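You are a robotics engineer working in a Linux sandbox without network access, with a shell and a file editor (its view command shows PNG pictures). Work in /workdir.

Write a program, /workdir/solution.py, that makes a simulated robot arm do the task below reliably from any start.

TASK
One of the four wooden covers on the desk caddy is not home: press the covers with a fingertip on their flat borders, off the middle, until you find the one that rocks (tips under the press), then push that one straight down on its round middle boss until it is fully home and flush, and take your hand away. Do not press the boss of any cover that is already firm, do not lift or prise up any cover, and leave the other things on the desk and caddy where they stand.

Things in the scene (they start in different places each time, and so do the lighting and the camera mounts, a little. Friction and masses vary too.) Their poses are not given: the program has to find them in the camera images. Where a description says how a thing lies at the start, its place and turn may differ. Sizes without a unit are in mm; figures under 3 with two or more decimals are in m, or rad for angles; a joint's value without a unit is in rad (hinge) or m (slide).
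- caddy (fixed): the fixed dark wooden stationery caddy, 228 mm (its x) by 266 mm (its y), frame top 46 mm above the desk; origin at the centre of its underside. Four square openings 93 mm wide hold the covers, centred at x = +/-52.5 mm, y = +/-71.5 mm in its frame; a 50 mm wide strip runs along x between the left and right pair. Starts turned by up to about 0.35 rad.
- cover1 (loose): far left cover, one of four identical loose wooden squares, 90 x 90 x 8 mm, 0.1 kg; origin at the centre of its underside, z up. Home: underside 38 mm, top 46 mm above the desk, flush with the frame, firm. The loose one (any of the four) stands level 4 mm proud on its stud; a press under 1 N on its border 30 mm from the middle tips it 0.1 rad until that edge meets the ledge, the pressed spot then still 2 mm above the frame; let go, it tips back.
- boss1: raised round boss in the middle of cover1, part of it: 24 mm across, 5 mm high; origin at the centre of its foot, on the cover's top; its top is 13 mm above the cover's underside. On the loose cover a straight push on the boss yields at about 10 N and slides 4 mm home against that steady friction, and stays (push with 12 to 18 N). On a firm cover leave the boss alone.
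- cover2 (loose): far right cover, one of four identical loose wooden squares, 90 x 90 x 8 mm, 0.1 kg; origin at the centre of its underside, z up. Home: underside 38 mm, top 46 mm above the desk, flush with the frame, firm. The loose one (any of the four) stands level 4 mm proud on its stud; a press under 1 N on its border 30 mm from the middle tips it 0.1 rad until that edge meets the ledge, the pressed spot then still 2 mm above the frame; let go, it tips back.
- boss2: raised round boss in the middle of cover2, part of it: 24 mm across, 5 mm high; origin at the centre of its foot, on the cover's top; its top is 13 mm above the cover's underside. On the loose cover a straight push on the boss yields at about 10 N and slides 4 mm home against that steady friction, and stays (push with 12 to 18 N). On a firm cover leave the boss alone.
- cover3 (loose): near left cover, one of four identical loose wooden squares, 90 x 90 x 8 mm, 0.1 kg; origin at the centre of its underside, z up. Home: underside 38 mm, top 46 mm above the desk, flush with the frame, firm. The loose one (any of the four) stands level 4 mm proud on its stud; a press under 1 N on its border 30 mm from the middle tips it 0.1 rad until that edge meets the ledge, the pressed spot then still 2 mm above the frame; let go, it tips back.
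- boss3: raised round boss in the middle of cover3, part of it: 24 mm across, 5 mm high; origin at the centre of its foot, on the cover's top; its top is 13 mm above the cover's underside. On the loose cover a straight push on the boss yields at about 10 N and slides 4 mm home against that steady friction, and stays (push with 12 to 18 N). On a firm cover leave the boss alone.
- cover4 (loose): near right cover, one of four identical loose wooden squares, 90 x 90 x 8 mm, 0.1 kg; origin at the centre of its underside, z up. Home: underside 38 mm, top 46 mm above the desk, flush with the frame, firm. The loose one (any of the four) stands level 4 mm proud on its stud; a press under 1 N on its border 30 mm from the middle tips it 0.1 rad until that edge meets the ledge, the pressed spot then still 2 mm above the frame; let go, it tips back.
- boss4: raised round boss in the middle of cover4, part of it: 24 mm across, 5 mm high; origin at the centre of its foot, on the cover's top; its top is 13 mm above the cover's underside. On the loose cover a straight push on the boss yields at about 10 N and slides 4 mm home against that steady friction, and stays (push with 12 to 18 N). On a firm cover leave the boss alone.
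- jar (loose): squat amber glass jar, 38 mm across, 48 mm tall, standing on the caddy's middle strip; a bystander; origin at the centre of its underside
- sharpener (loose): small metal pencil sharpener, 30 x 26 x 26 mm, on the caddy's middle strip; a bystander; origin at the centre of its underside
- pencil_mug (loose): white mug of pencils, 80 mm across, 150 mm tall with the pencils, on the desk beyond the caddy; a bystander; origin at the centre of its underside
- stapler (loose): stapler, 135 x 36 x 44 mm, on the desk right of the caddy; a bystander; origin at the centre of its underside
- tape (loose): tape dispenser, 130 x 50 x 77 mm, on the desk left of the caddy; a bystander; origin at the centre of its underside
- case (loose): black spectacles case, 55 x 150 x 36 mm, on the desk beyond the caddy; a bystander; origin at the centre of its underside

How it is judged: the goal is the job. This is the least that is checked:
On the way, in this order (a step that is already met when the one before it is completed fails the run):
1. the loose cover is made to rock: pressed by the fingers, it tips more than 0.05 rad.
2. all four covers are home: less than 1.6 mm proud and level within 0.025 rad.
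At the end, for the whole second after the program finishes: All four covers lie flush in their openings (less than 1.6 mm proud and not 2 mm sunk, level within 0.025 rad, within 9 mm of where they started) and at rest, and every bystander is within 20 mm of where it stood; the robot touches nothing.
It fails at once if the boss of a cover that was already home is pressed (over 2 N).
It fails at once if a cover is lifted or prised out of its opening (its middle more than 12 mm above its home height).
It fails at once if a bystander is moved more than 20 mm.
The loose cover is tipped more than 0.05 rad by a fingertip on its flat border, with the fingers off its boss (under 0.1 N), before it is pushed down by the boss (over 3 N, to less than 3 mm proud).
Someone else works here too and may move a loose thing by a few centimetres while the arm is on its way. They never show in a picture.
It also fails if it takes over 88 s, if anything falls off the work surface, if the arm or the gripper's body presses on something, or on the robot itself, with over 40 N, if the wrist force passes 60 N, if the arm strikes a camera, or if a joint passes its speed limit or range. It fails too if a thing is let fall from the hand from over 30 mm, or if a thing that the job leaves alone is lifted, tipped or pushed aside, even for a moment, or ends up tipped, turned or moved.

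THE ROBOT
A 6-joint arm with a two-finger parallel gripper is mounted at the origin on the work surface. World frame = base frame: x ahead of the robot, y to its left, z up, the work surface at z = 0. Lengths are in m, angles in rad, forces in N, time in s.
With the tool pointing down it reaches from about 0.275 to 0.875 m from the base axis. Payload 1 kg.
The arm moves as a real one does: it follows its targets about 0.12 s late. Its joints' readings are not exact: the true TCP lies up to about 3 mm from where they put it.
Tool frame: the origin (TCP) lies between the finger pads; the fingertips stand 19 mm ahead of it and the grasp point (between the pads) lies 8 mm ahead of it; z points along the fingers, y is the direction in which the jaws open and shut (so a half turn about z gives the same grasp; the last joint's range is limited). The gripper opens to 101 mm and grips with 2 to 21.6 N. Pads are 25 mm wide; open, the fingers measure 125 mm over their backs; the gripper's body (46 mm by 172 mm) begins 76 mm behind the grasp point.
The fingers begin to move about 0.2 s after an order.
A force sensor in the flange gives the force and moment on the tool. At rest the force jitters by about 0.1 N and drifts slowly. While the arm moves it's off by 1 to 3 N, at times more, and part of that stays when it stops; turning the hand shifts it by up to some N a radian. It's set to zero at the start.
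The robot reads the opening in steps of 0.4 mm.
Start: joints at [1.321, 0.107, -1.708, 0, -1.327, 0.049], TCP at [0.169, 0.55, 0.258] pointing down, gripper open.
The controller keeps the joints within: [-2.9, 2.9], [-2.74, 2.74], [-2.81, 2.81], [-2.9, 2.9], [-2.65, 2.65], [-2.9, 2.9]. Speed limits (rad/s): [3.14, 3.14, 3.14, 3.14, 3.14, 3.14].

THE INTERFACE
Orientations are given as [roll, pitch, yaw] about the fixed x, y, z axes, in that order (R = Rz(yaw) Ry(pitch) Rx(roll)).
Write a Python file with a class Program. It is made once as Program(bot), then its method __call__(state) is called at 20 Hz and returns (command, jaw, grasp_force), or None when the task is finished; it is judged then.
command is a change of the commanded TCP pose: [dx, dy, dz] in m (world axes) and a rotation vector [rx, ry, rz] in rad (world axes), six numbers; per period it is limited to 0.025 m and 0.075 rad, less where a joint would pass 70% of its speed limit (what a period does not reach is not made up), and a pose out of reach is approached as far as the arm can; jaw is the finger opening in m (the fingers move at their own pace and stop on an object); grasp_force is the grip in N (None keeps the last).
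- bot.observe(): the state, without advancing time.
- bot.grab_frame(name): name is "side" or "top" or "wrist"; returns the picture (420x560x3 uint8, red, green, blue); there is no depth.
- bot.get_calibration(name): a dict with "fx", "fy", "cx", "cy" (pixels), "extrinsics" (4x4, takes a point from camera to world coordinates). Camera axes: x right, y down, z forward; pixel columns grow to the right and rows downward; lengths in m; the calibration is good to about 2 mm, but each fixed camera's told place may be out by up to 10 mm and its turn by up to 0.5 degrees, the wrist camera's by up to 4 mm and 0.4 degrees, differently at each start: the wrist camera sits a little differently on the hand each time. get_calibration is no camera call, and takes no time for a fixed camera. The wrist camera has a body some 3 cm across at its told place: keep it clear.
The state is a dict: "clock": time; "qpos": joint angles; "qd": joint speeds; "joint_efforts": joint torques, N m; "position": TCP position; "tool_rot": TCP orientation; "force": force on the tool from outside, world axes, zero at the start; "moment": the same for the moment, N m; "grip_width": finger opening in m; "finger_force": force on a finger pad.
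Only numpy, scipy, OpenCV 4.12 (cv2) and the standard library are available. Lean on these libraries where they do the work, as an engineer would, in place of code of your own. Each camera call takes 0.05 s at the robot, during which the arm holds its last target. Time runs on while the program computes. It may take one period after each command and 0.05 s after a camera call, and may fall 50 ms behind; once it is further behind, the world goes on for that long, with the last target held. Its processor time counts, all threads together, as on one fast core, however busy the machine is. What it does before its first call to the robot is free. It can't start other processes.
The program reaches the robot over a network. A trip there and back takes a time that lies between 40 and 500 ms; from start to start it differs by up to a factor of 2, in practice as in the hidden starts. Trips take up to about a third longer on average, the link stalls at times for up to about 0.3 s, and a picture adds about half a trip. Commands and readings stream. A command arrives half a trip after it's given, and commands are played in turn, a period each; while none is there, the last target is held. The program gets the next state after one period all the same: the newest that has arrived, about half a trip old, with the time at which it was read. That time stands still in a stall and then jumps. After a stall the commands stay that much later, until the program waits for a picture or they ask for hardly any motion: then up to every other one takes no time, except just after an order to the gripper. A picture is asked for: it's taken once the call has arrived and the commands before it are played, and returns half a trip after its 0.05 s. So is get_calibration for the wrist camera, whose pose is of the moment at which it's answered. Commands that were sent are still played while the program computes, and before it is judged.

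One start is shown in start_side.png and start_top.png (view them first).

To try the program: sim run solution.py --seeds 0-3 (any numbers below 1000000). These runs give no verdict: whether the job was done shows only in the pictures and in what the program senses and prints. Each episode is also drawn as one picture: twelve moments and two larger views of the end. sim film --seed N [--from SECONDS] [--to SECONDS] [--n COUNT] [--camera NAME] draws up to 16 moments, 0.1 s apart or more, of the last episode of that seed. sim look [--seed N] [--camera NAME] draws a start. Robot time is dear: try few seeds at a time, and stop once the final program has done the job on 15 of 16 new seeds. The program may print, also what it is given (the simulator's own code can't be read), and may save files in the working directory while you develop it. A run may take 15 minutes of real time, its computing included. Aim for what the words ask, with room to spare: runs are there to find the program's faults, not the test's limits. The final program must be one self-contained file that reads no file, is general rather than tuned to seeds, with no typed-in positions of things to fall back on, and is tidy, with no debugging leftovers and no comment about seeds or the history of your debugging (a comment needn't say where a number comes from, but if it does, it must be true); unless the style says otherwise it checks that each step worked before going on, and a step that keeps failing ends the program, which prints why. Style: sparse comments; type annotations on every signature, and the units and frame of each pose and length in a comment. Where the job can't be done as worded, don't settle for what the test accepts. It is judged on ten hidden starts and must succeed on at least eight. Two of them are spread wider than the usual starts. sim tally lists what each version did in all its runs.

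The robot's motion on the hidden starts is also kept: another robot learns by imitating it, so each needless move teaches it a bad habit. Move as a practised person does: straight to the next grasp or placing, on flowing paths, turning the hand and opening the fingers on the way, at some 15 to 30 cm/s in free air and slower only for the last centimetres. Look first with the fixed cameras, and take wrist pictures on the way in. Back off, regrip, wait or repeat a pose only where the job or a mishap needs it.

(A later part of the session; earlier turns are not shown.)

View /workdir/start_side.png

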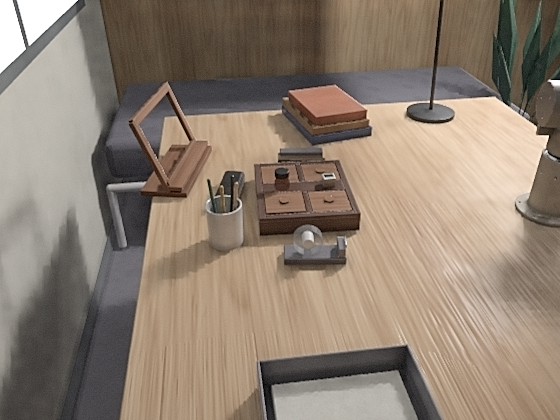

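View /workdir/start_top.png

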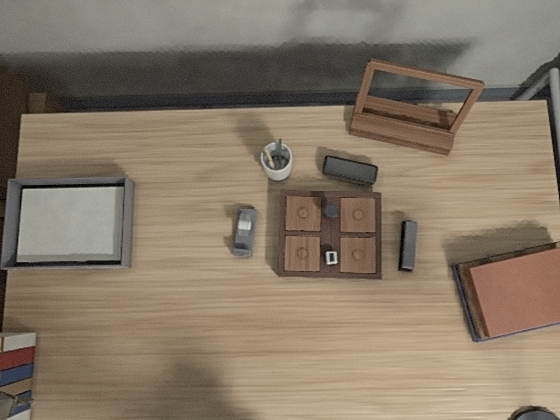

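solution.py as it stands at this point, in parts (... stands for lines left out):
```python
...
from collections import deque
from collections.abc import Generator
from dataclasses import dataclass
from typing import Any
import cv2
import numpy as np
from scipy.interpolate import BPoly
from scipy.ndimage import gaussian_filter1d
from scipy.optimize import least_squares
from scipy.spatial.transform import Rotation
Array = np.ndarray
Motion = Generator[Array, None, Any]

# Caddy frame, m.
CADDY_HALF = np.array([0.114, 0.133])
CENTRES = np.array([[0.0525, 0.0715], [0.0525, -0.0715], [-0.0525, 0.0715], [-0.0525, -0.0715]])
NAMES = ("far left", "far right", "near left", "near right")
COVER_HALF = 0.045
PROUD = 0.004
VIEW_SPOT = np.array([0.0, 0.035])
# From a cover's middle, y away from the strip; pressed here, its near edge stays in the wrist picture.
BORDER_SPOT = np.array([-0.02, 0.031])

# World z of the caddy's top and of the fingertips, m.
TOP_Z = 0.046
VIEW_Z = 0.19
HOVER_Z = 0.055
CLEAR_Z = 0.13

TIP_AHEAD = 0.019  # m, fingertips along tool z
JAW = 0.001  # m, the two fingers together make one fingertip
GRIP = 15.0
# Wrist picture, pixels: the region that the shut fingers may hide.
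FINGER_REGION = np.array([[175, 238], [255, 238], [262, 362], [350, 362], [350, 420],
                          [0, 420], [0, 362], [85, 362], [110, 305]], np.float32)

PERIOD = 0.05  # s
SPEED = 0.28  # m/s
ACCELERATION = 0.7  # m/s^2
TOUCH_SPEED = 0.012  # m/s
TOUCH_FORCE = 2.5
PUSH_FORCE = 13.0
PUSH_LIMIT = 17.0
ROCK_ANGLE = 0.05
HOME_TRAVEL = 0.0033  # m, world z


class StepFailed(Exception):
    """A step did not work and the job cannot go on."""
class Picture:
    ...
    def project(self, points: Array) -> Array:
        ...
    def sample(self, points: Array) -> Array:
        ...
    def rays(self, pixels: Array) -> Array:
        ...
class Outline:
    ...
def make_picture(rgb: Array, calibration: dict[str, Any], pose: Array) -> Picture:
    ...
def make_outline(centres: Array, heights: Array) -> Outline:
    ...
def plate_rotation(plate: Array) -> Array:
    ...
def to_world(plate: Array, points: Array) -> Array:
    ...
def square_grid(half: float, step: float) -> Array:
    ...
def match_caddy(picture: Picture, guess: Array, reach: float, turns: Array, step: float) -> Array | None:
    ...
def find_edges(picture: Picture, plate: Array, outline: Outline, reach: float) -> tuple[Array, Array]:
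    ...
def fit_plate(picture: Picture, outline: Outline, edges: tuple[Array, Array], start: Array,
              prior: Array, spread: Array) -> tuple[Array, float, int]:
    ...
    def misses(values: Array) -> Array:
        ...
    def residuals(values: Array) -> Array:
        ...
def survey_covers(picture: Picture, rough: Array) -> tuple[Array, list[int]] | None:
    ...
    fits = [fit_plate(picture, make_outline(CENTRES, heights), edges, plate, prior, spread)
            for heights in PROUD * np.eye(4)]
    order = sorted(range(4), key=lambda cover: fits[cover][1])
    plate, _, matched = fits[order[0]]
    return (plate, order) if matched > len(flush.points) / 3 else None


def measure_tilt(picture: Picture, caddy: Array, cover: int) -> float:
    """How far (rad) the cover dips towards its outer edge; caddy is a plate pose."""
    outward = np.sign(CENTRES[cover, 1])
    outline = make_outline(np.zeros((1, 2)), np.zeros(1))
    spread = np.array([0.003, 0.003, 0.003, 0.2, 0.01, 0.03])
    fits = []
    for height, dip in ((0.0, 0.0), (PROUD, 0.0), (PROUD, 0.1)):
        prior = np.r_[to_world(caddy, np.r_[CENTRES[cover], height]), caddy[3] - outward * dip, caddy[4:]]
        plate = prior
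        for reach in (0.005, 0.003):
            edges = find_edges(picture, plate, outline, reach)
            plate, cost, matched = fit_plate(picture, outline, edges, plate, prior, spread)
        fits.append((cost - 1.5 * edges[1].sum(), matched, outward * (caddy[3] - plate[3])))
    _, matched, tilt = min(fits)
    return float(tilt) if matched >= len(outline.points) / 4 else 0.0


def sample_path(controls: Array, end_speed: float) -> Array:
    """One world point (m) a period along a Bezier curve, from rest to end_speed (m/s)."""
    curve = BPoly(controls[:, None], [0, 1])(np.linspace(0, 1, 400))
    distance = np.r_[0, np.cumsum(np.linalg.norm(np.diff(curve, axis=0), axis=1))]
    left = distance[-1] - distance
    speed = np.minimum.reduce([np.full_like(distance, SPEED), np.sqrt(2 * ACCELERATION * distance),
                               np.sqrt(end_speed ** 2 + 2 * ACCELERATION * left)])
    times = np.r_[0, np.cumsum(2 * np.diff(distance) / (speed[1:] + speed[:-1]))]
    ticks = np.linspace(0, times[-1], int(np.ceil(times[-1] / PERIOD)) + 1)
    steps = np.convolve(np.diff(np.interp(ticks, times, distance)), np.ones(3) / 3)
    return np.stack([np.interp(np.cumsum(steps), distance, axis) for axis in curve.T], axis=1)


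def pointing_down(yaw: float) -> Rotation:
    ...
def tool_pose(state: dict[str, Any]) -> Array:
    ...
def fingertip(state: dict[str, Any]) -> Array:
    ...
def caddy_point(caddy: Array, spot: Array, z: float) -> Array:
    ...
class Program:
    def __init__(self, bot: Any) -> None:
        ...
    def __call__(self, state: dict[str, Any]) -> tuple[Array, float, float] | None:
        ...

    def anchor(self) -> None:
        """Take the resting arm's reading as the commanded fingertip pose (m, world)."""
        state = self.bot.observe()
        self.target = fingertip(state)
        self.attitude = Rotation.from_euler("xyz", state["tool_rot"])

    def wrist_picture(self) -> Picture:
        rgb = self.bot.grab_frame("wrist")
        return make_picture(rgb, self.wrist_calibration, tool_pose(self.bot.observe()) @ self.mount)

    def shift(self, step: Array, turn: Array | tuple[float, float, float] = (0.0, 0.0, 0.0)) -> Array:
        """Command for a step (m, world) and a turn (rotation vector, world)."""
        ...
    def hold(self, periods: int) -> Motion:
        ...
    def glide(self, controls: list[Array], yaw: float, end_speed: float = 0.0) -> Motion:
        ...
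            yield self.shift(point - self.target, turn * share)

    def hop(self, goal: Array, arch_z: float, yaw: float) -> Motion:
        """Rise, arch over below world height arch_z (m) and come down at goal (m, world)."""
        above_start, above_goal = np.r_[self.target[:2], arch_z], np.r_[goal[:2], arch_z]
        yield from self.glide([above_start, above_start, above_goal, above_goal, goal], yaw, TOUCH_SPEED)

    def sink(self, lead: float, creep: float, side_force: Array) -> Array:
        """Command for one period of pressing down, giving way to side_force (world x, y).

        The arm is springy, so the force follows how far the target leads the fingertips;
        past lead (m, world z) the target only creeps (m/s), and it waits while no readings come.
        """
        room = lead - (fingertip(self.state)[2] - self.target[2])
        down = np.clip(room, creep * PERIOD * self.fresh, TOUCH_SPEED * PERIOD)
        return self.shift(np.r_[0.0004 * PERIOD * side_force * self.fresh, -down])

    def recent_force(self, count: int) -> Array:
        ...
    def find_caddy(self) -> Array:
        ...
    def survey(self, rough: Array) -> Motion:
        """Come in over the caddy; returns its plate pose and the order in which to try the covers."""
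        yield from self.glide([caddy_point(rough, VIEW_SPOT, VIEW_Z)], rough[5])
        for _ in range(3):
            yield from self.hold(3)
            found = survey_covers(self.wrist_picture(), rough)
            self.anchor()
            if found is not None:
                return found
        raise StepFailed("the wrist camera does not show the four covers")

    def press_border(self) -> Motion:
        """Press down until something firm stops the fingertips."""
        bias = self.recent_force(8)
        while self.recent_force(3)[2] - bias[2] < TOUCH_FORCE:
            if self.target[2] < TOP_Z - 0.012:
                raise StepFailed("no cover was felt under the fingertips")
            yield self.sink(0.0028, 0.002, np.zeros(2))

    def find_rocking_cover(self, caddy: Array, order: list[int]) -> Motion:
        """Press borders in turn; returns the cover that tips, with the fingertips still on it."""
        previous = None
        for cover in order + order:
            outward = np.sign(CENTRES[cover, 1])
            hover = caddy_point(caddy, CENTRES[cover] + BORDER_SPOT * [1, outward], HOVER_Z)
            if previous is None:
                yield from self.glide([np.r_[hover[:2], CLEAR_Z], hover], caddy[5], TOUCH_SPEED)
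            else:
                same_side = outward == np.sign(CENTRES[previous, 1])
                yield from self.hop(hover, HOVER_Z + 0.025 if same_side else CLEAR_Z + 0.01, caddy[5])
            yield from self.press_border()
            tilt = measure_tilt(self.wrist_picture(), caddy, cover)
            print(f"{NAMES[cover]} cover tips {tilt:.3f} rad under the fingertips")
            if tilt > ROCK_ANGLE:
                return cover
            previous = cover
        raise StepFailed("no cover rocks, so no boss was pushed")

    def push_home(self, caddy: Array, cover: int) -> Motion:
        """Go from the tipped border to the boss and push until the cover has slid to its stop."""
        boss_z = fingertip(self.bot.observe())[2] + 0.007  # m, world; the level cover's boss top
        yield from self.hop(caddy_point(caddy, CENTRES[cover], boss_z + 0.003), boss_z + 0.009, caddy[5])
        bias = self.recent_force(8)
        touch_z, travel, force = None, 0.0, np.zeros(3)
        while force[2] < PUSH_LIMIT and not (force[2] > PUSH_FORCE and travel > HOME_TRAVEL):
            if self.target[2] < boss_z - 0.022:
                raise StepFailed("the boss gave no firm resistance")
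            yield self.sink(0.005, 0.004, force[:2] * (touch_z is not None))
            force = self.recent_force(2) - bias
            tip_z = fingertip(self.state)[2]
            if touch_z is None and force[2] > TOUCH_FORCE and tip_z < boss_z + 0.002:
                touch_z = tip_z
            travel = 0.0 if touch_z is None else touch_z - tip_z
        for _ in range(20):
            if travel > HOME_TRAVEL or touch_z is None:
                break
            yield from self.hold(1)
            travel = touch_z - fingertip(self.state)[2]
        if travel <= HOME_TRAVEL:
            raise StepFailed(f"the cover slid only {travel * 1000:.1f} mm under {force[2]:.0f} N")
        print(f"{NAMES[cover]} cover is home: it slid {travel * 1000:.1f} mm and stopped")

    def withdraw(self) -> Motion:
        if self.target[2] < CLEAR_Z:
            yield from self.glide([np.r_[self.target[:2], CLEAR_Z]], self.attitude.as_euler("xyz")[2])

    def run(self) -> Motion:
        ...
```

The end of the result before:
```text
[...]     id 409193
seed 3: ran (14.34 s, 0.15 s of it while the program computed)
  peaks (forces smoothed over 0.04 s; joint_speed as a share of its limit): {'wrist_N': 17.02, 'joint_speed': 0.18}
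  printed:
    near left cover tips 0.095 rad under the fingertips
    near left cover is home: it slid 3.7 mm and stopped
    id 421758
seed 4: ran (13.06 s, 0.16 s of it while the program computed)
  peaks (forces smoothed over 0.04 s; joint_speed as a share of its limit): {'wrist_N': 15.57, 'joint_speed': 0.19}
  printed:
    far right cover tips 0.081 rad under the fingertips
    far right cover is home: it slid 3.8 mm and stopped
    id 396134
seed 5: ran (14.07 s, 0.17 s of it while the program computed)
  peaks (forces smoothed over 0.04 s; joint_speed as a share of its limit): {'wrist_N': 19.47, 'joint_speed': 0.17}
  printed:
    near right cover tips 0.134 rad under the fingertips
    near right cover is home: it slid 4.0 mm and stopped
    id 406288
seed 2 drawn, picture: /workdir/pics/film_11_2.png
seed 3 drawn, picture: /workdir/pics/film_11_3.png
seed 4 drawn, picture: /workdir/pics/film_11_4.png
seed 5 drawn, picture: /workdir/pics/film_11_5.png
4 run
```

```bash
cd /workdir; cat > t3.py <<'E'
import pickle,glob,time,numpy as np,cv2,sys,os
import solution as S
np.set_printoptions(precision=2,suppress=True,linewidth=200)
fs=sorted(glob.glob('d/r_*.pkl'),key=os.path.getmtime)[-int(sys.argv[1]):]
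rows=[]
of=S.fit_plate; rec=[]
def fp(*a):
    r=of(*a); rec.append((r,a[2])); return r
S.fit_plate=fp
for f in fs:
    d=pickle.load(open(f,'rb')); pics=d['pics']
    W=lambda p:S.make_picture(p[1],d['wc'],S.tool_pose(p[2])@d['mount'])
    r=S.match_caddy(S.make_picture(pics[0][1],d['tc'],d['tc']['extrinsics']),np.array([.575,0,.046,0,0,0]),.3,np.linspace(-.7,.7,29),.004)
    q,o=S.survey_covers(W(pics[1]),r); print(f,len(pics),q*1000,(q-r)[[0,1,5]]*1000,o,np.array([x[0][1] for x in rec[-4:]]),rec[-4+o[0]][0][2])
    t=S.measure_tilt(W(pics[2]),q,o[0]); print('  tilt %.3f'%t,[ (np.round(x[0][0][2:5]*1000-q[2:5]*1000,1).tolist(),round(x[0][1]),x[0][2],int(x[1][1].sum())) for x in rec[-5::2]])
    im=pics[2][1].copy(); px,u=rec[-1][1]
    for p,k in zip(px,u): cv2.circle(im,(int(p[0]+.5),int(p[1]+.5)),1,(0,255,0) if k else (255,0,0),-1)
    ft=[S.measure_tilt(W(pics[-2]),q,o[0]),rec[-1][0][0][2]-q[2]]
    F=np.array([s['force'] for s,_ in d['log']]);T=np.array([s['clock'] for s,_ in d['log']]);Z=np.array([s['position'][2]-.019 for s,_ in d['log']])
    tp=pics[2][2]['clock']
    print('  final tilt/height',np.array(ft)*1000,'border F %.1f z %.1f'%(F[abs(T-tp)<.9,2].max(),pics[2][2]['position'][2]*1000-19),'pushF',F[F[:,2].argmax()],'z %.1f'%(Z[F[:,2].argmax()]*1000),'qd@view %.3f'%abs(pics[1][2]['qd']).max(),'ff',d['log'][-1][0]['finger_force'])
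    rows.append(np.hstack([pics[1][1],im,pics[-2][1],cv2.absdiff(pics[0][1],pics[-1][1])]))
cv2.imwrite('v.png',np.vstack(rows[-4:])[...,::-1])
if len(rows)>4: cv2.imwrite('v2.png',np.vstack(rows[-8:-4])[...,::-1])
if len(sys.argv)>2:
  for s,p in d['log'][::2]: print('%.2f'%s['clock'],p*1000,S.fingertip(s)*1000,s['force'])
E
python3 t3.py 4 1
```

View /workdir/v.png

```text
d/r_396134.pkl 5 [ 536.87    2.98   42.46    3.76    1.46 -288.9 ] [10.09 -3.56 11.1 ] [1, 2, 0, 3] [134.44  50.17 105.02 149.16] 220
  tilt 0.081 [([3.4, 89.2, -3.2], 3, 34, 34), ([4.0, 79.8, -5.0], 2, 34, 34), ([4.0, 81.1, -4.8], 2, 34, 34)]
  final tilt/height [6.98 0.2 ] border F 8.0 z 47.4 pushF [-4.34  5.26 15.58] z 50.3 qd@view 0.007 ff 0.0
d/r_406288.pkl 5 [ 565.06  128.93   43.61    1.35   -4.   -152.87] [ 6.53 -3.01 -2.87] [3, 0, 2, 1] [111.44 146.82 122.13  54.9 ] 213
  tilt 0.134 [([2.4, 149.1, -4.7], 7, 30, 32), ([3.2, 131.9, -6.5], 7, 30, 32), ([3.1, 134.0, -6.2], 6, 30, 32)]
  final tilt/height [4.69 1.33] border F 8.7 z 47.4 pushF [-3.71 -2.18 18.68] z 50.3 qd@view 0.002 ff 0.0
d/r_409193.pkl 5 [ 583.18  -52.69   44.99   -2.77    1.28 -287.71] [-10.57  -5.02  12.29] [1, 2, 0, 3] [133.84  32.59 116.07 176.15] 216
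  tilt 0.078 [([7.0, -139.0, 4.8], 10, 24, 27), ([3.2, 75.7, -1.9], 2, 31, 31), ([3.1, 78.1, -1.8], 2, 31, 31)]
  final tilt/height [5.31 0.46] border F 7.4 z 47.0 pushF [-7.56  0.56 16.88] z 50.2 qd@view 0.003 ff 0.0
d/r_421758.pkl 5 [616.29   0.27  47.31   3.87   0.19  57.8 ] [0.94 6.26 7.8 ] [2, 0, 1, 3] [ 78.52 116.35  31.68 127.82] 209
  tilt 0.095 [([2.3, -94.4, -7.3], 4, 48, 48), ([2.4, -94.4, -7.3], 4, 48, 48), ([2.4, -94.6, -7.4], 4, 48, 48)]
  final tilt/height [-9.06  0.13] border F 7.3 z 47.2 pushF [-6.14 -1.8  16.03] z 50.3 qd@view 0.004 ff 0.0
0.12 [167.29 543.33 230.59] [167.02 543.63 230.62] [-0.38 -0.17 -0.57]
0.72 [169.75 540.49 230.37] [167.01 543.71 230.83] [-0.24 -0.37 -0.61]
0.81 [176.49 532.72 229.76] [167.02 543.63 230.66] [-0.21 -0.43 -0.97]
0.92 [187.84 519.64 228.73] [167.02 543.76 230.9 ] [-0.38 -0.22 -0.74]
1.02 [203.55 501.53 227.3 ] [167.37 543.43 230.96] [-0.49 -0.08 -1.13]
1.11 [221.59 480.75 225.66] [170.74 542.63 233.4 ] [-0.29  0.23 -0.98]
1.21 [239.83 459.73 224.  ] [177.65 537.75 236.31] [-1.26  0.24 -0.15]
1.29 [258.07 438.71 222.34] [186.55 528.13 236.3 ] [ 0.06 -0.84 -0.62]
1.40 [276.31 417.68 220.68] [198.94 514.33 235.42] [-1.2   0.27 -0.88]
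1.51 [294.55 396.66 219.02] [218.09 493.27 234.35] [-0.78 -0.44 -1.12]
1.61 [312.79 375.64 217.36] [236.12 472.22 232.89] [-0.88 -0.58  0.67]
1.71 [331.03 354.62 215.7 ] [254.28 451.19 231.44] [ 0.27 -0.21  0.01]
1.82 [349.27 333.6  214.04] [274.09 428.4  229.8 ] [-0.12 -0.26 -0.68]
1.91 [367.51 312.58 212.38] [290.73 409.15 228.36] [-0.1  -0.68 -1.18]
2.01 [385.75 291.55 210.72] [308.91 388.13 226.79] [-0.57  0.44 -0.8 ]
2.12 [403.99 270.53 209.07] [328.6  365.38 225.06] [-0.91 -0.76  0.04]
2.22 [422.23 249.51 207.41] [346.77 344.38 223.43] [-0.17 -0.19 -0.09]
2.31 [440.47 228.49 205.75] [363.43 325.13 221.93] [ 0.64 -0.63 -1.03]
2.41 [458.71 207.47 204.09] [381.53 304.05 220.47] [-0.28 -0.89  0.78]
2.50 [476.95 186.45 202.43] [398.16 284.76 219.07] [-0.02 -1.08 -0.3 ]
2.58 [495.19 165.43 200.77] [412.55 266.78 216.65] [ 0.14 -0.88 -1.76]
2.72 [513.43 144.4  199.11] [436.85 238.88 214.53] [ 0.47 -0.33 -0.76]
2.82 [531.68 123.38 197.45] [454.96 217.9  212.76] [ 0.04 -0.58 -0.56]
2.91 [549.92 102.36 195.79] [471.57 198.68 211.1 ] [-0.81 -0.72 -1.88]
3.01 [568.15  81.34 194.13] [489.77 177.73 209.37] [-0.51 -1.17 -0.69]
3.12 [585.41  61.46 192.56] [509.44 154.99 207.41] [-1.03 -0.63 -0.5 ]
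3.21 [599.03  45.76 191.33] [526.11 135.74 205.74] [-0.43 -1.61 -0.47]
3.32 [608.11  35.3  190.5 ] [545.81 112.97 203.74] [ 0.43 -1.78 -0.21]
3.40 [612.58  30.15 190.09] [560.96  95.44 202.17] [-0.63 -1.59 -0.75]
3.50 [613.6   28.97 190.  ] [578.7   74.82 200.23] [-0.3  -1.86 -0.62]
3.60 [613.6   28.97 190.  ] [593.91  56.99 198.33] [-0.22 -1.48 -0.35]
3.71 [615.37  35.65 197.87] [605.7   43.59 197.04] [ 0.22 -1.26 -0.53]
4.33 [613.02  37.55 195.79] [615.62  35.36 197.97] [-0.49 -1.34 -0.49]
4.42 [606.62  42.75 189.93] [615.67  35.23 197.93] [-0.52 -1.28 -0.47]
4.52 [596.18  51.22 179.69] [615.72  35.09 197.88] [-0.68 -1.17 -0.68]
4.62 [582.35  62.43 164.45] [615.85  35.1  197.87] [-0.58 -1.34 -0.38]
4.72 [567.63  74.37 145.05] [614.97  35.86 196.71] [ 0.23 -1.53  0.08]
4.82 [554.72  84.84 123.16] [608.94  40.77 191.2 ] [ 0.43 -1.32  0.12]
4.91 [545.12  92.62  99.84] [599.76  48.05 182.42] [ 0.25 -1.26 -0.5 ]
5.02 [540.08  96.71  79.43] [585.98  59.79 167.67] [ 1.05 -1.87 -0.21]
5.10 [538.34  98.13  64.92] [573.77  69.74 152.83] [-0.2  -2.25 -0.16]
5.22 [538.01  98.4   57.  ] [558.46  82.53 128.1 ] [ 0.15 -2.81  0.15]
5.33 [537.99  98.41  55.  ] [548.1   90.99 105.73] [ 0.19 -1.87 -0.15]
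5.42 [537.99  98.41  54.8 ] [541.38  95.53  84.31] [-0.29 -0.99 -0.4 ]
5.52 [537.99  98.41  54.6 ] [538.74  97.24  69.49] [-0.12 -1.03 -1.1 ]
5.61 [537.99  98.41  54.4 ] [538.2   97.6   60.51] [ 0.27 -1.68 -0.69]
5.71 [537.99  98.41  53.76] [538.71  97.71  56.56] [ 0.24 -1.25  0.03]
5.81 [537.99  98.41  53.2 ] [539.3   97.92  56.05] [ 0.29 -1.63  0.16]
5.91 [537.99  98.41  53.  ] [539.39  97.94  55.82] [ 0.1  -1.51 -0.24]
6.01 [537.99  98.41  52.3 ] [538.89  97.86  55.1 ] [ 0.04 -1.33 -0.32]
6.12 [537.99  98.41  51.6 ] [538.74  97.84  54.4 ] [ 0.11 -1.33 -0.03]
6.21 [537.99  98.41  50.68] [538.48  97.76  53.48] [ 0.17 -1.77  0.15]
6.31 [537.99  98.41  50.1 ] [538.24  97.74  52.9 ] [ 0.21 -1.37  0.25]
6.42 [537.99  98.41  49.7 ] [538.52  97.79  52.5 ] [ 0.26 -1.51  0.12]
6.51 [537.99  98.41  48.98] [538.35  97.75  51.78] [ 0.23 -1.42  0.48]
6.62 [537.99  98.41  47.88] [538.28  97.74  50.68] [ 0.11 -1.01  0.14]
6.72 [537.99  98.41  47.23] [538.22  97.72  50.03] [ 0.   -1.18  0.08]
6.83 [537.99  98.41  46.87] [538.32  97.74  49.67] [-0.11 -1.37 -0.02]
6.92 [537.99  98.41  46.39] [538.44  97.77  49.19] [ 0.21 -1.38  0.02]
7.02 [537.99  98.41  45.65] [538.46  98.    48.45] [-0.36 -1.23  0.93]
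7.12 [537.99  98.41  44.82] [538.41  98.22  47.62] [-0.33 -0.92  0.93]
7.22 [537.99  98.41  44.58] [538.48  98.32  47.45] [-0.49 -1.14  1.19]
7.32 [537.99  98.41  44.38] [538.52  98.37  47.38] [-1.19 -0.76  2.57]
7.84 [538.    98.41  45.73] [539.87  98.24  47.25] [-1.94 -0.94  6.99]
7.94 [538.19  98.14  52.2 ] [539.87  98.24  47.25] [-2.12 -1.23  7.11]
8.04 [543.05  91.49  61.  ] [539.87  98.23  47.25] [-1.9  -0.92  7.11]
8.14 [552.17  79.    62.61] [539.87  98.23  47.25] [-1.9  -0.98  7.19]
8.24 [558.5   70.32  61.27] [539.81  98.21  47.37] [ 0.05 -0.94  2.45]
8.34 [559.75  68.61  57.71] [536.    96.59  49.09] [-0.77 -1.65 -0.81]
8.44 [559.75  68.61  56.65] [540.95  90.95  56.43] [-0.52 -0.5  -0.56]
8.53 [559.75  68.61  55.85] [551.64  81.32  62.79] [ 0.28 -1.59  0.27]
8.63 [559.75  68.61  55.45] [557.74  71.3   61.42] [ 0.18 -1.55 -0.4 ]
8.74 [559.75  68.61  54.25] [558.77  67.5   57.04] [-0.05 -0.95 -0.67]
8.82 [559.75  68.61  53.05] [558.68  67.54  55.72] [-0.08 -1.33 -0.77]
8.93 [559.75  68.61  51.85] [559.76  67.69  55.65] [-0.12 -1.49 -0.36]
9.04 [559.75  68.61  50.65] [559.88  67.73  55.21] [-0.21 -1.16 -0.26]
9.14 [559.75  68.61  49.6 ] [560.36  67.81  54.6 ] [-0.11 -1.59 -0.32]
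9.23 [559.75  68.61  49.04] [560.94  67.93  54.11] [ 0.03 -1.37 -0.17]
9.34 [559.75  68.61  48.64] [561.09  67.94  54.04] [-1.65 -1.69  3.82]
9.43 [559.71  68.59  48.24] [561.16  67.96  54.02] [-2.81 -1.55  6.65]
9.53 [559.62  68.56  47.84] [561.2   67.97  53.73] [-3.38 -1.75  8.22]
9.64 [559.53  68.53  47.44] [561.2   67.97  53.  ] [-3.36 -1.56  7.63]
9.74 [559.45  68.5   47.04] [561.21  67.97  52.6 ] [-3.2  -1.96  7.73]
9.82 [559.36  68.47  46.64] [561.21  67.97  52.3 ] [-2.83 -1.83  7.79]
9.94 [559.29  68.43  46.24] [561.2   67.97  51.82] [-2.98 -1.87  8.16]
10.03 [559.21  68.4   45.84] [561.19  67.97  51.48] [-3.05 -1.51  7.69]
10.12 [559.13  68.38  45.44] [561.18  67.97  51.15] [-2.85 -1.66  7.87]
10.22 [559.06  68.35  45.04] [561.18  67.97  50.78] [-2.66 -1.74  8.05]
10.33 [558.98  68.32  44.64] [561.15  67.96  50.4 ] [-2.78 -1.79  8.01]
10.43 [558.9   68.28  44.24] [561.15  67.97  50.36] [-3.47 -1.69  8.55]
10.54 [558.8   68.25  43.84] [561.15  67.97  50.33] [-3.6  -1.78  9.68]
10.63 [558.68  68.22  43.44] [561.15  67.97  50.32] [-4.13 -1.61 10.07]
10.74 [558.56  68.19  43.04] [561.15  67.97  50.32] [-4.04 -1.92 10.81]
10.81 [558.43  68.16  42.64] [561.15  67.97  50.31] [-4.47 -1.89 11.32]
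10.94 [558.29  68.12  42.24] [561.15  67.97  50.31] [-4.54 -2.16 12.17]
11.02 [558.15  68.08  41.84] [561.15  67.97  50.31] [-4.89 -1.87 12.63]
11.08 [558.07  68.07  41.64] [561.15  67.97  50.31] [-4.79 -1.77 12.86]
11.24 [557.91  68.04  41.24] [561.15  67.97  50.3 ] [-5.36 -1.91 14.08]
11.33 [557.91  68.04  42.56] [561.15  67.97  50.3 ] [-5.45 -1.82 14.36]
11.44 [557.91  68.04  48.87] [561.15  67.97  50.3 ] [-5.69 -1.9  14.72]
11.54 [557.91  68.04  61.49] [561.14  67.97  50.29] [-5.97 -2.05 15.6 ]
11.63 [557.91  68.04  80.29] [561.14  67.97  50.29] [-6.14 -1.8  16.03]
11.74 [557.91  68.04 101.07] [561.12  67.97  50.31] [-4.9  -1.57 13.39]
11.82 [557.91  68.04 116.85] [561.01  67.95  50.39] [-0.77 -1.74  3.31]
11.92 [557.91  68.04 126.32] [555.8   67.37  53.01] [ 0.43 -1.29 -1.96]
12.03 [557.91  68.04 129.74] [555.86  67.31  72.11] [ 0.38 -1.55 -1.88]
12.14 [557.91  68.04 130.  ] [558.25  67.81  96.25] [ 0.62 -1.31 -0.01]
```

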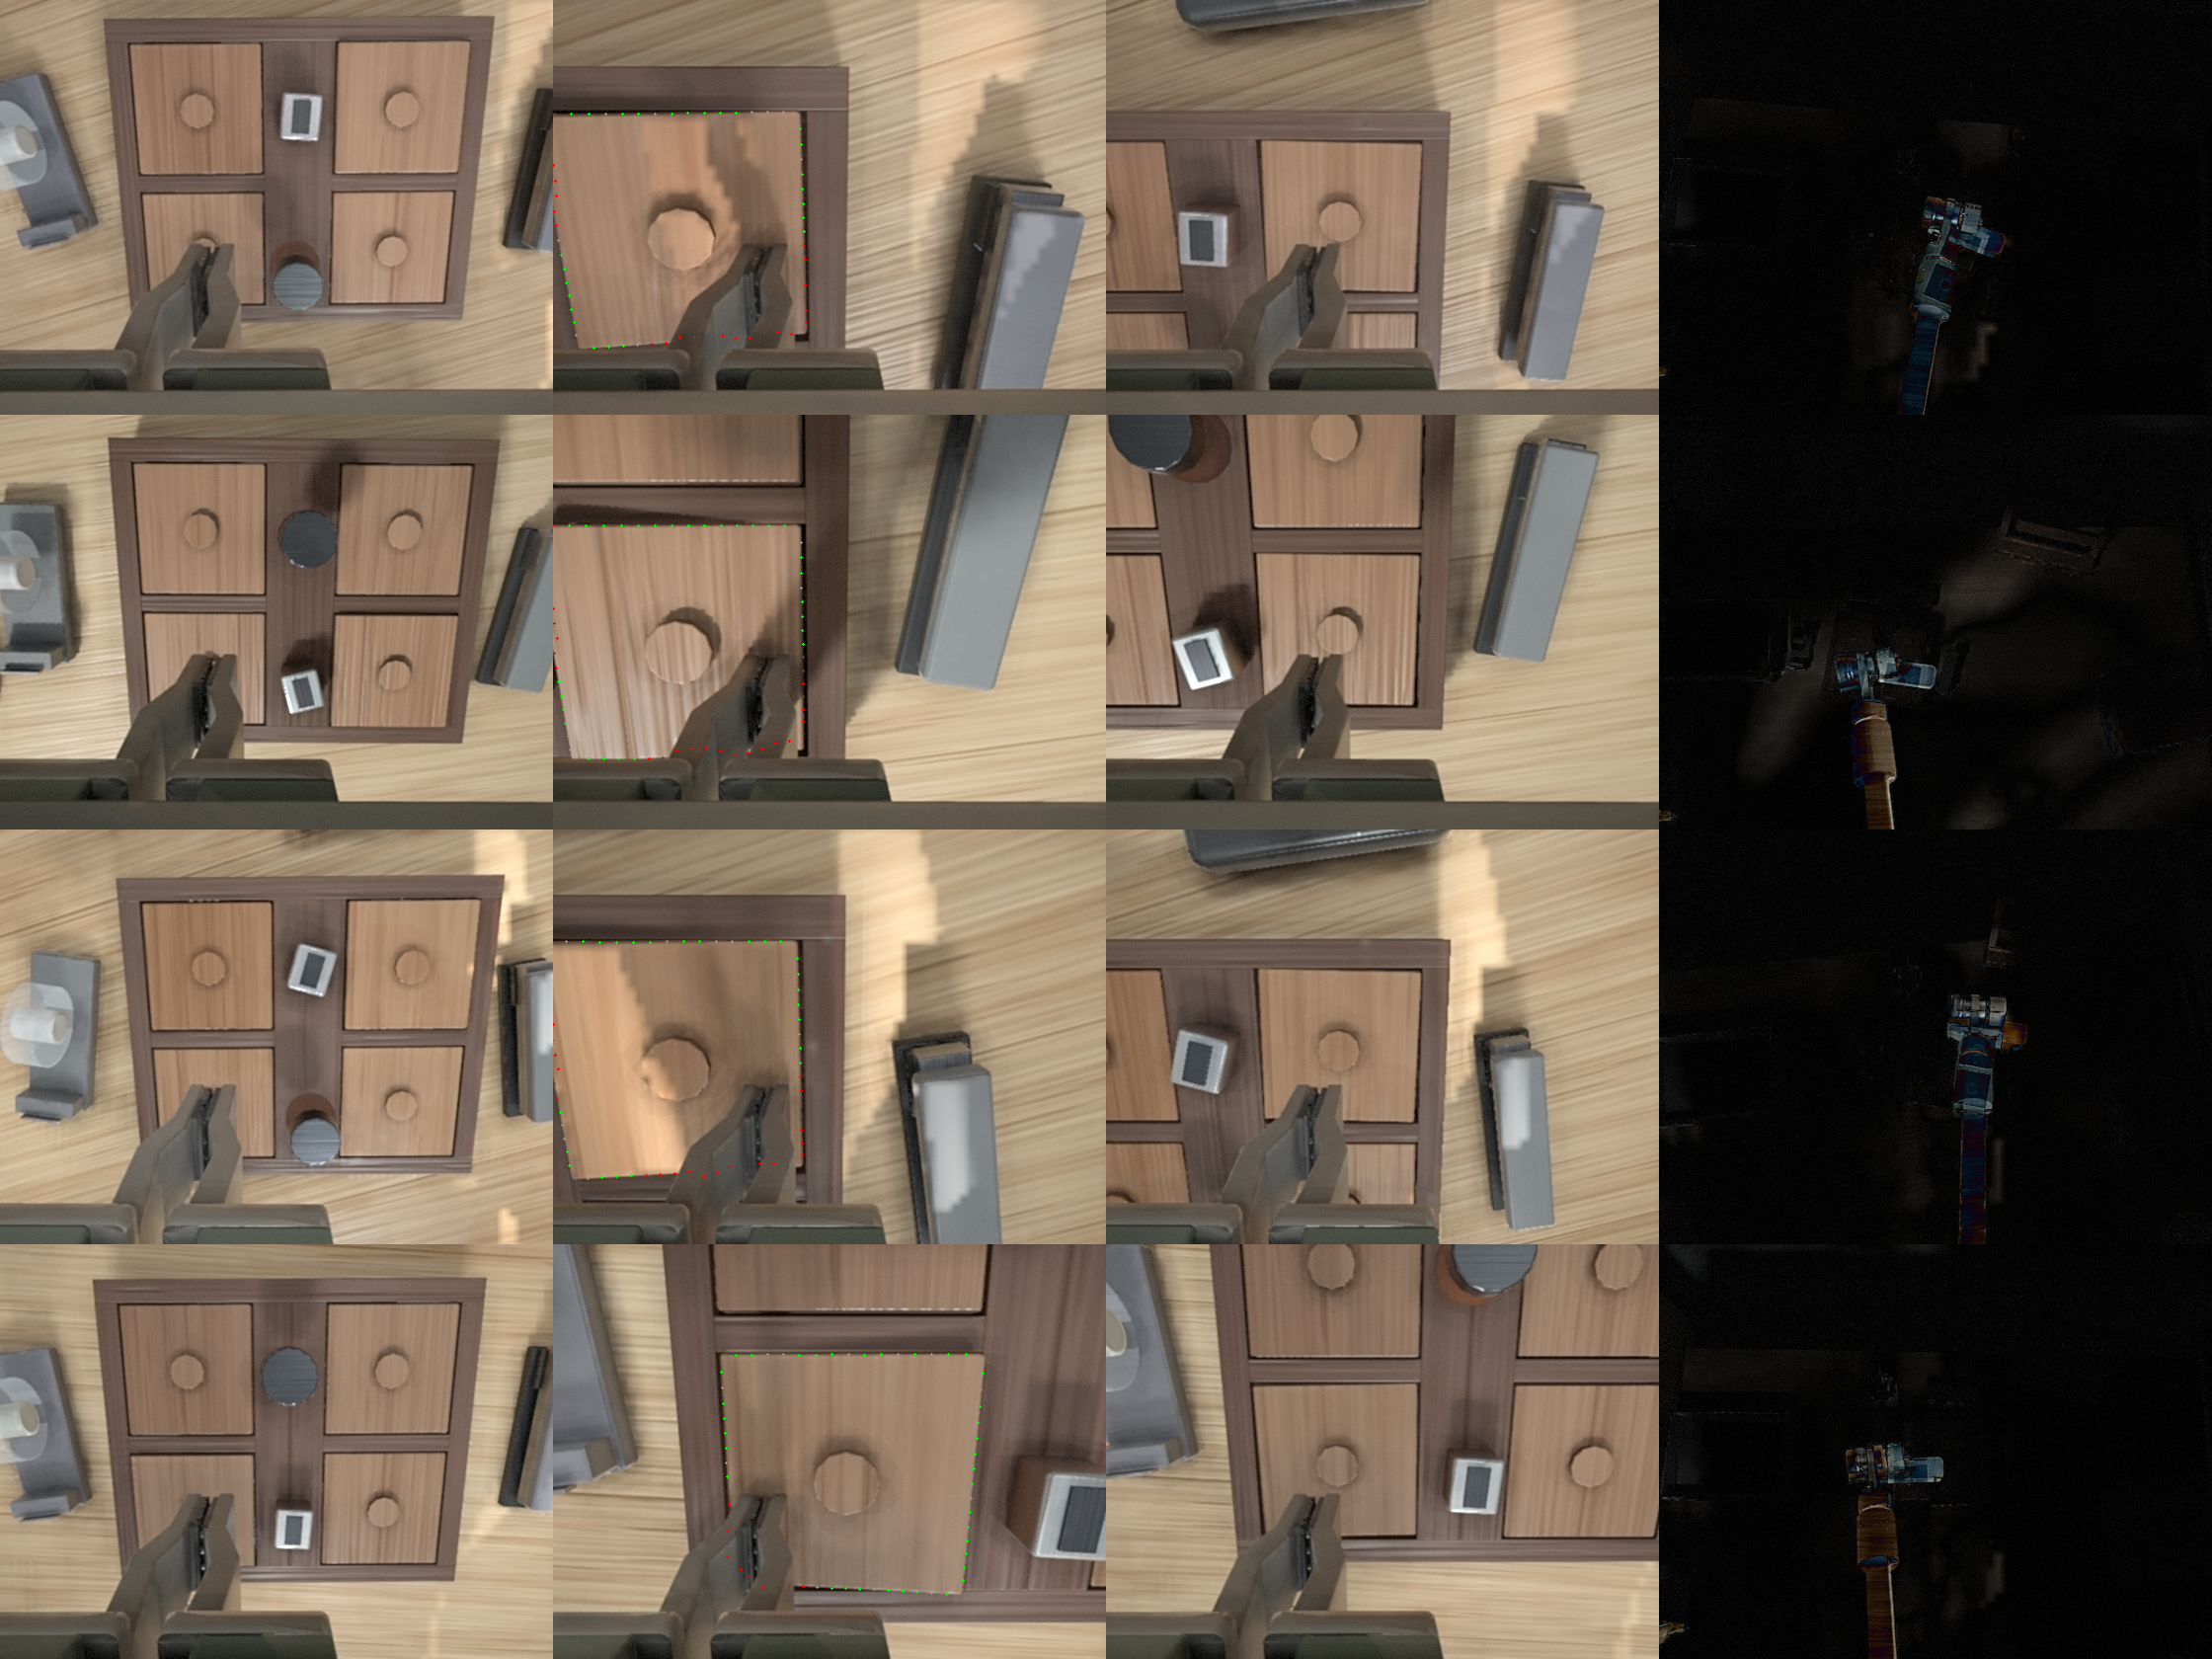

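```bash
cd /workdir; python3 - <<'E'
s=open('solution.py').read()
def rep(a,b):
    global s
    assert a in s,a
    s=s.replace(a,b)
rep("""# From a cover's middle, y away from the strip; pressed here, its near edge stays in the wrist picture.
BORDER_SPOT = np.array([-0.02, 0.031])
""","""BORDER_SPOT = np.array([-0.02, 0.031])  # from a cover's middle; y points away from the strip
PRESS_TURN = 0.15  # rad about world z; keeps the pressed cover's near edge in the wrist picture
""")
rep("""[[175, 238], [255, 238], [262, 362], [350, 362], [350, 420],
                          [0, 420], [0, 362], [85, 362], [110, 305]]""","""[[178, 235], [250, 235], [260, 340], [360, 340], [360, 385], [560, 385],
                          [560, 420], [0, 420], [0, 340], [103, 340], [122, 298]]""")
rep("TOUCH_FORCE = 2.5\nPUSH_FORCE = 13.0\nPUSH_LIMIT = 17.0","TOUCH_FORCE = 3.5\nPUSH_FORCE = 12.0\nPUSH_LIMIT = 16.0")
a=s.index('def measure_tilt'); b=s.index('def sample_path')
s=s[:a]+'''def measure_tilt(picture: Picture, caddy: Array, cover: int) -> float:
    """How far (rad) the cover dips towards its outer edge; caddy is a plate pose.

    The cover is fitted as flush, as proud and level, and as proud and tipped; the best fit counts.
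    """
    outward = np.sign(CENTRES[cover, 1])
    outline = make_outline(np.zeros((1, 2)), np.zeros(1))

    def posed(height: float, dip: float) -> Array:
        """Plate pose of the cover at height (m, caddy z) and dip (rad)."""
        return np.r_[to_world(caddy, np.r_[CENTRES[cover], height]), caddy[3] - outward * dip, caddy[4:]]

    edges = find_edges(picture, posed(PROUD, 0.0), outline, 0.007)
    spread = np.array([0.003, 0.003, 0.001, 0.025, 0.01, 0.03])
    fits = [fit_plate(picture, outline, edges, prior, prior, spread)
            for prior in (posed(0.0, 0.0), posed(PROUD, 0.0), posed(PROUD, FULL_TILT))]
    plate, _, matched = min(fits, key=lambda fit: fit[1])
    return float(outward * (caddy[3] - plate[3])) if matched >= len(outline.points) / 4 else 0.0


'''+s[b:]
rep("PROUD = 0.004\n","PROUD = 0.004\nFULL_TILT = 0.1  # rad, of the loose cover pressed on its border\n")
rep("def sink(self, lead: float, creep: float, side_force: Array)","def sink(self, free_z: float, lead: float, creep: float, side_force: Array)")
rep("""        The arm is springy, so the force follows how far the target leads the fingertips;
        past lead (m, world z) the target only creeps (m/s), and it waits while no readings come.
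""","""        The arm is springy, so the force follows how far the target leads the fingertips. Below
        free_z and past lead (m, world z) the target only creeps (m/s), and only while readings come.
""")
rep("room = lead - (fingertip(self.state)[2] - self.target[2])","room = self.target[2] - min(free_z, fingertip(self.state)[2] - lead)")
rep("self.sink(0.0028, 0.002,","self.sink(TOP_Z + 0.002, 0.0025, 0.002,")
rep("self.sink(0.005, 0.004,","self.sink(boss_z - 0.004, 0.005, 0.003,")
rep("0.0004 * PERIOD","SIDE_YIELD * PERIOD")
rep("TOUCH_FORCE = 3.5","SIDE_YIELD = 0.0005  # m/s per N\nTOUCH_FORCE = 3.5")
rep("self.hold(3)","self.hold(2)")
rep("""            if previous is None:
""","""            yaw = caddy[5] - outward * PRESS_TURN
            if previous is None:
""")
rep("hover], caddy[5], TOUCH","hover], yaw, TOUCH")
rep("CLEAR_Z + 0.01, caddy[5])","CLEAR_Z + 0.01, yaw)")
rep("boss_z + 0.009, caddy[5])","boss_z + 0.012, self.yaw())")
rep('self.attitude.as_euler("xyz")[2])','self.yaw())')
rep("    def wrist_picture(",'''    def yaw(self) -> float:
        """The hand's commanded turn about world z, rad."""
        return float(self.attitude.as_euler("xyz")[2])

    def wrist_picture(''')
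open('solution.py','w').write(s)
E
cat solution.py devtail.py > dev.py; cp dev.py dev2.py; cat >> dev2.py <<'E'
_sc=survey_covers
def survey_covers(p,r):
    q,o=_sc(p,r); print('order',o); return q,o[::-1]
E
sim run dev2.py --seeds 4-6
cat > t4.py <<'E'
import pickle,glob,time,numpy as np,cv2,sys,os
import solution as S
np.set_printoptions(precision=1,suppress=True,linewidth=200)
fs=sorted(glob.glob('d/r_*.pkl'),key=os.path.getmtime)[-3:]
rows=[]
of=S.fit_plate; rec=[]
def fp(*a):
    r=of(*a); rec.append((r,a[2])); return r
S.fit_plate=fp
for f in fs:
    d=pickle.load(open(f,'rb')); pics=d['pics']
    W=lambda p:S.make_picture(p[1],d['wc'],S.tool_pose(p[2])@d['mount'])
    r=S.match_caddy(S.make_picture(pics[0][1],d['tc'],d['tc']['extrinsics']),np.array([.575,0,.046,0,0,0]),.3,np.linspace(-.7,.7,29),.004)
    q,o=S.survey_covers(W(pics[1]),r); row=[]
    F=np.array([s['force'] for s,_ in d['log']]);T=np.array([s['clock'] for s,_ in d['log']])
    for k,p in zip(o[::-1],pics[2:6]):
        t=S.measure_tilt(W(p),q,k); print(k,'tilt %.3f'%t,[ (np.round(x[0][0][2:5]*1000-q[2:5]*1000,1).tolist(),round(x[0][1],1),x[0][2],int(x[1][1].sum())) for x in rec[-3:]],'z %.1f F %.1f'%(p[2]['position'][2]*1000-19,F[abs(T-p[2]['clock'])<.9,2].max()))
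        im=p[1].copy(); px,u=rec[-1][1]
        for p,k in zip(px,u): cv2.circle(im,(int(p[0]+.5),int(p[1]+.5)),1,(0,255,0) if k else (255,0,0),-1)
        row.append(im)
    print(F[F[:,2].argmax()])
    rows.append(np.hstack(row))
cv2.imwrite('v.png',np.vstack(rows)[...,::-1])
E
python3 t4.py
```

View /workdir/v.png

```text
seed 4: ran (23.25 s, 0.17 s of it while the program computed)
  peaks (forces smoothed over 0.04 s; joint_speed as a share of its limit): {'wrist_N': 14.14, 'joint_speed': 0.25}
  printed:
    order [1, 2, 0, 3]
    near right cover tips 0.004 rad under the fingertips
    far left cover tips 0.004 rad under the fingertips
    near left cover tips 0.005 rad under the fingertips
    far right cover tips 0.099 rad under the fingertips
    far right cover is home: it slid 3.8 mm and stopped
    id 396134
seed 5: ran (24.92 s, 0.21 s of it while the program computed)
  peaks (forces smoothed over 0.04 s; joint_speed as a share of its limit): {'wrist_N': 14.72, 'joint_speed': 0.23}
  printed:
    order [3, 0, 2, 1]
    far right cover tips 0.002 rad under the fingertips
    near left cover tips 0.000 rad under the fingertips
    far left cover tips -0.000 rad under the fingertips
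    near right cover tips 0.107 rad under the fingertips
    near right cover is home: it slid 3.9 mm and stopped
    id 406288
seed 6: ran (26.95 s, 0.15 s of it while the program computed)
  peaks (forces smoothed over 0.04 s; joint_speed as a share of its limit): {'wrist_N': 16.84, 'joint_speed': 0.23}
  printed:
    order [1, 2, 0, 3]
    near right cover tips 0.001 rad under the fingertips
    far left cover tips 0.001 rad under the fingertips
    near left cover tips 0.000 rad under the fingertips
    far right cover tips 0.095 rad under the fingertips
    far right cover is home: it slid 3.6 mm and stopped
    id 431685
seed 4 drawn, picture: /workdir/pics/film_14_4.png
seed 5 drawn, picture: /workdir/pics/film_14_5.png
seed 6 drawn, picture: /workdir/pics/film_14_6.png
3 run
3 tilt 0.004 [([-0.7, 3.6, -4.2], np.float64(1.8), 46, 46), ([0.8, -7.2, -5.8], np.float64(8.7), 46, 46), ([0.4, 9.9, -3.9], np.float64(16.5), 46, 46)] z 45.5 F 8.4
0 tilt 0.004 [([-0.6, -3.8, -10.1], np.float64(1.7), 48, 48), ([0.7, -3.4, -10.7], np.float64(10.4), 48, 48), ([0.7, -9.6, -11.5], np.float64(17.4), 48, 48)] z 45.3 F 6.9
2 tilt 0.005 [([-1.0, -4.9, -5.1], np.float64(2.1), 48, 48), ([0.3, -4.5, -5.6], np.float64(13.0), 48, 48), ([0.3, -11.1, -6.6], np.float64(19.7), 48, 48)] z 45.4 F 7.4
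1 tilt 0.099 [([2.4, 85.4, -3.3], np.float64(13.1), 46, 46), ([4.2, 59.3, -3.4], np.float64(6.6), 46, 46), ([3.4, 98.8, -3.8], np.float64(1.4), 46, 46)] z 47.5 F 7.4
[-3.6  4.2 14.2]
1 tilt 0.002 [([-0.5, 2.2, 0.9], np.float64(3.0), 45, 45), ([1.1, -10.1, -0.7], np.float64(10.6), 45, 45), ([0.6, 7.7, 0.8], np.float64(18.7), 45, 45)] z 45.3 F 8.2
2 tilt 0.000 [([-0.9, -0.2, 5.7], np.float64(2.3), 48, 48), ([0.3, 0.3, 5.2], np.float64(10.7), 48, 48), ([0.3, -7.5, 4.2], np.float64(18.2), 48, 48)] z 45.3 F 8.8
0 tilt -0.000 [([-0.3, 0.2, 4.0], np.float64(1.9), 48, 48), ([0.9, 0.7, 3.4], np.float64(9.9), 48, 48), ([0.9, -7.2, 2.3], np.float64(17.4), 48, 48)] z 45.2 F 6.6
3 tilt 0.107 [([3.0, 94.7, -6.1], np.float64(17.1), 43, 43), ([4.7, 73.3, -6.8], np.float64(8.8), 43, 43), ([3.9, 107.3, -6.9], np.float64(2.0), 43, 43)] z 47.5 F 7.9
[-2.2 -1.8 14.8]
3 tilt 0.001 [([-0.2, 0.9, -1.7], np.float64(1.7), 46, 46), ([1.3, -10.8, -3.1], np.float64(7.6), 46, 46), ([0.9, 5.6, -1.7], np.float64(16.0), 46, 46)] z 45.4 F 9.7
0 tilt 0.001 [([-1.1, -1.1, 3.1], np.float64(1.5), 45, 45), ([0.1, 0.2, 2.8], np.float64(11.5), 45, 45), ([0.1, -17.7, -1.3], np.float64(18.3), 45, 45)] z 45.2 F 7.9
2 tilt 0.000 [([-0.9, -0.4, 2.9], np.float64(2.4), 45, 45), ([0.3, 0.9, 2.5], np.float64(12.6), 45, 45), ([0.2, -13.8, -0.8], np.float64(19.7), 45, 45)] z 45.4 F 9.4
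1 tilt 0.095 [([2.3, 65.3, 13.4], np.float64(10.8), 30, 30), ([4.4, 34.1, 4.1], np.float64(4.5), 30, 30), ([3.4, 94.8, 0.8], np.float64(1.4), 30, 30)] z 47.1 F 7.3
[-3.5 -2.6 16.7]
```

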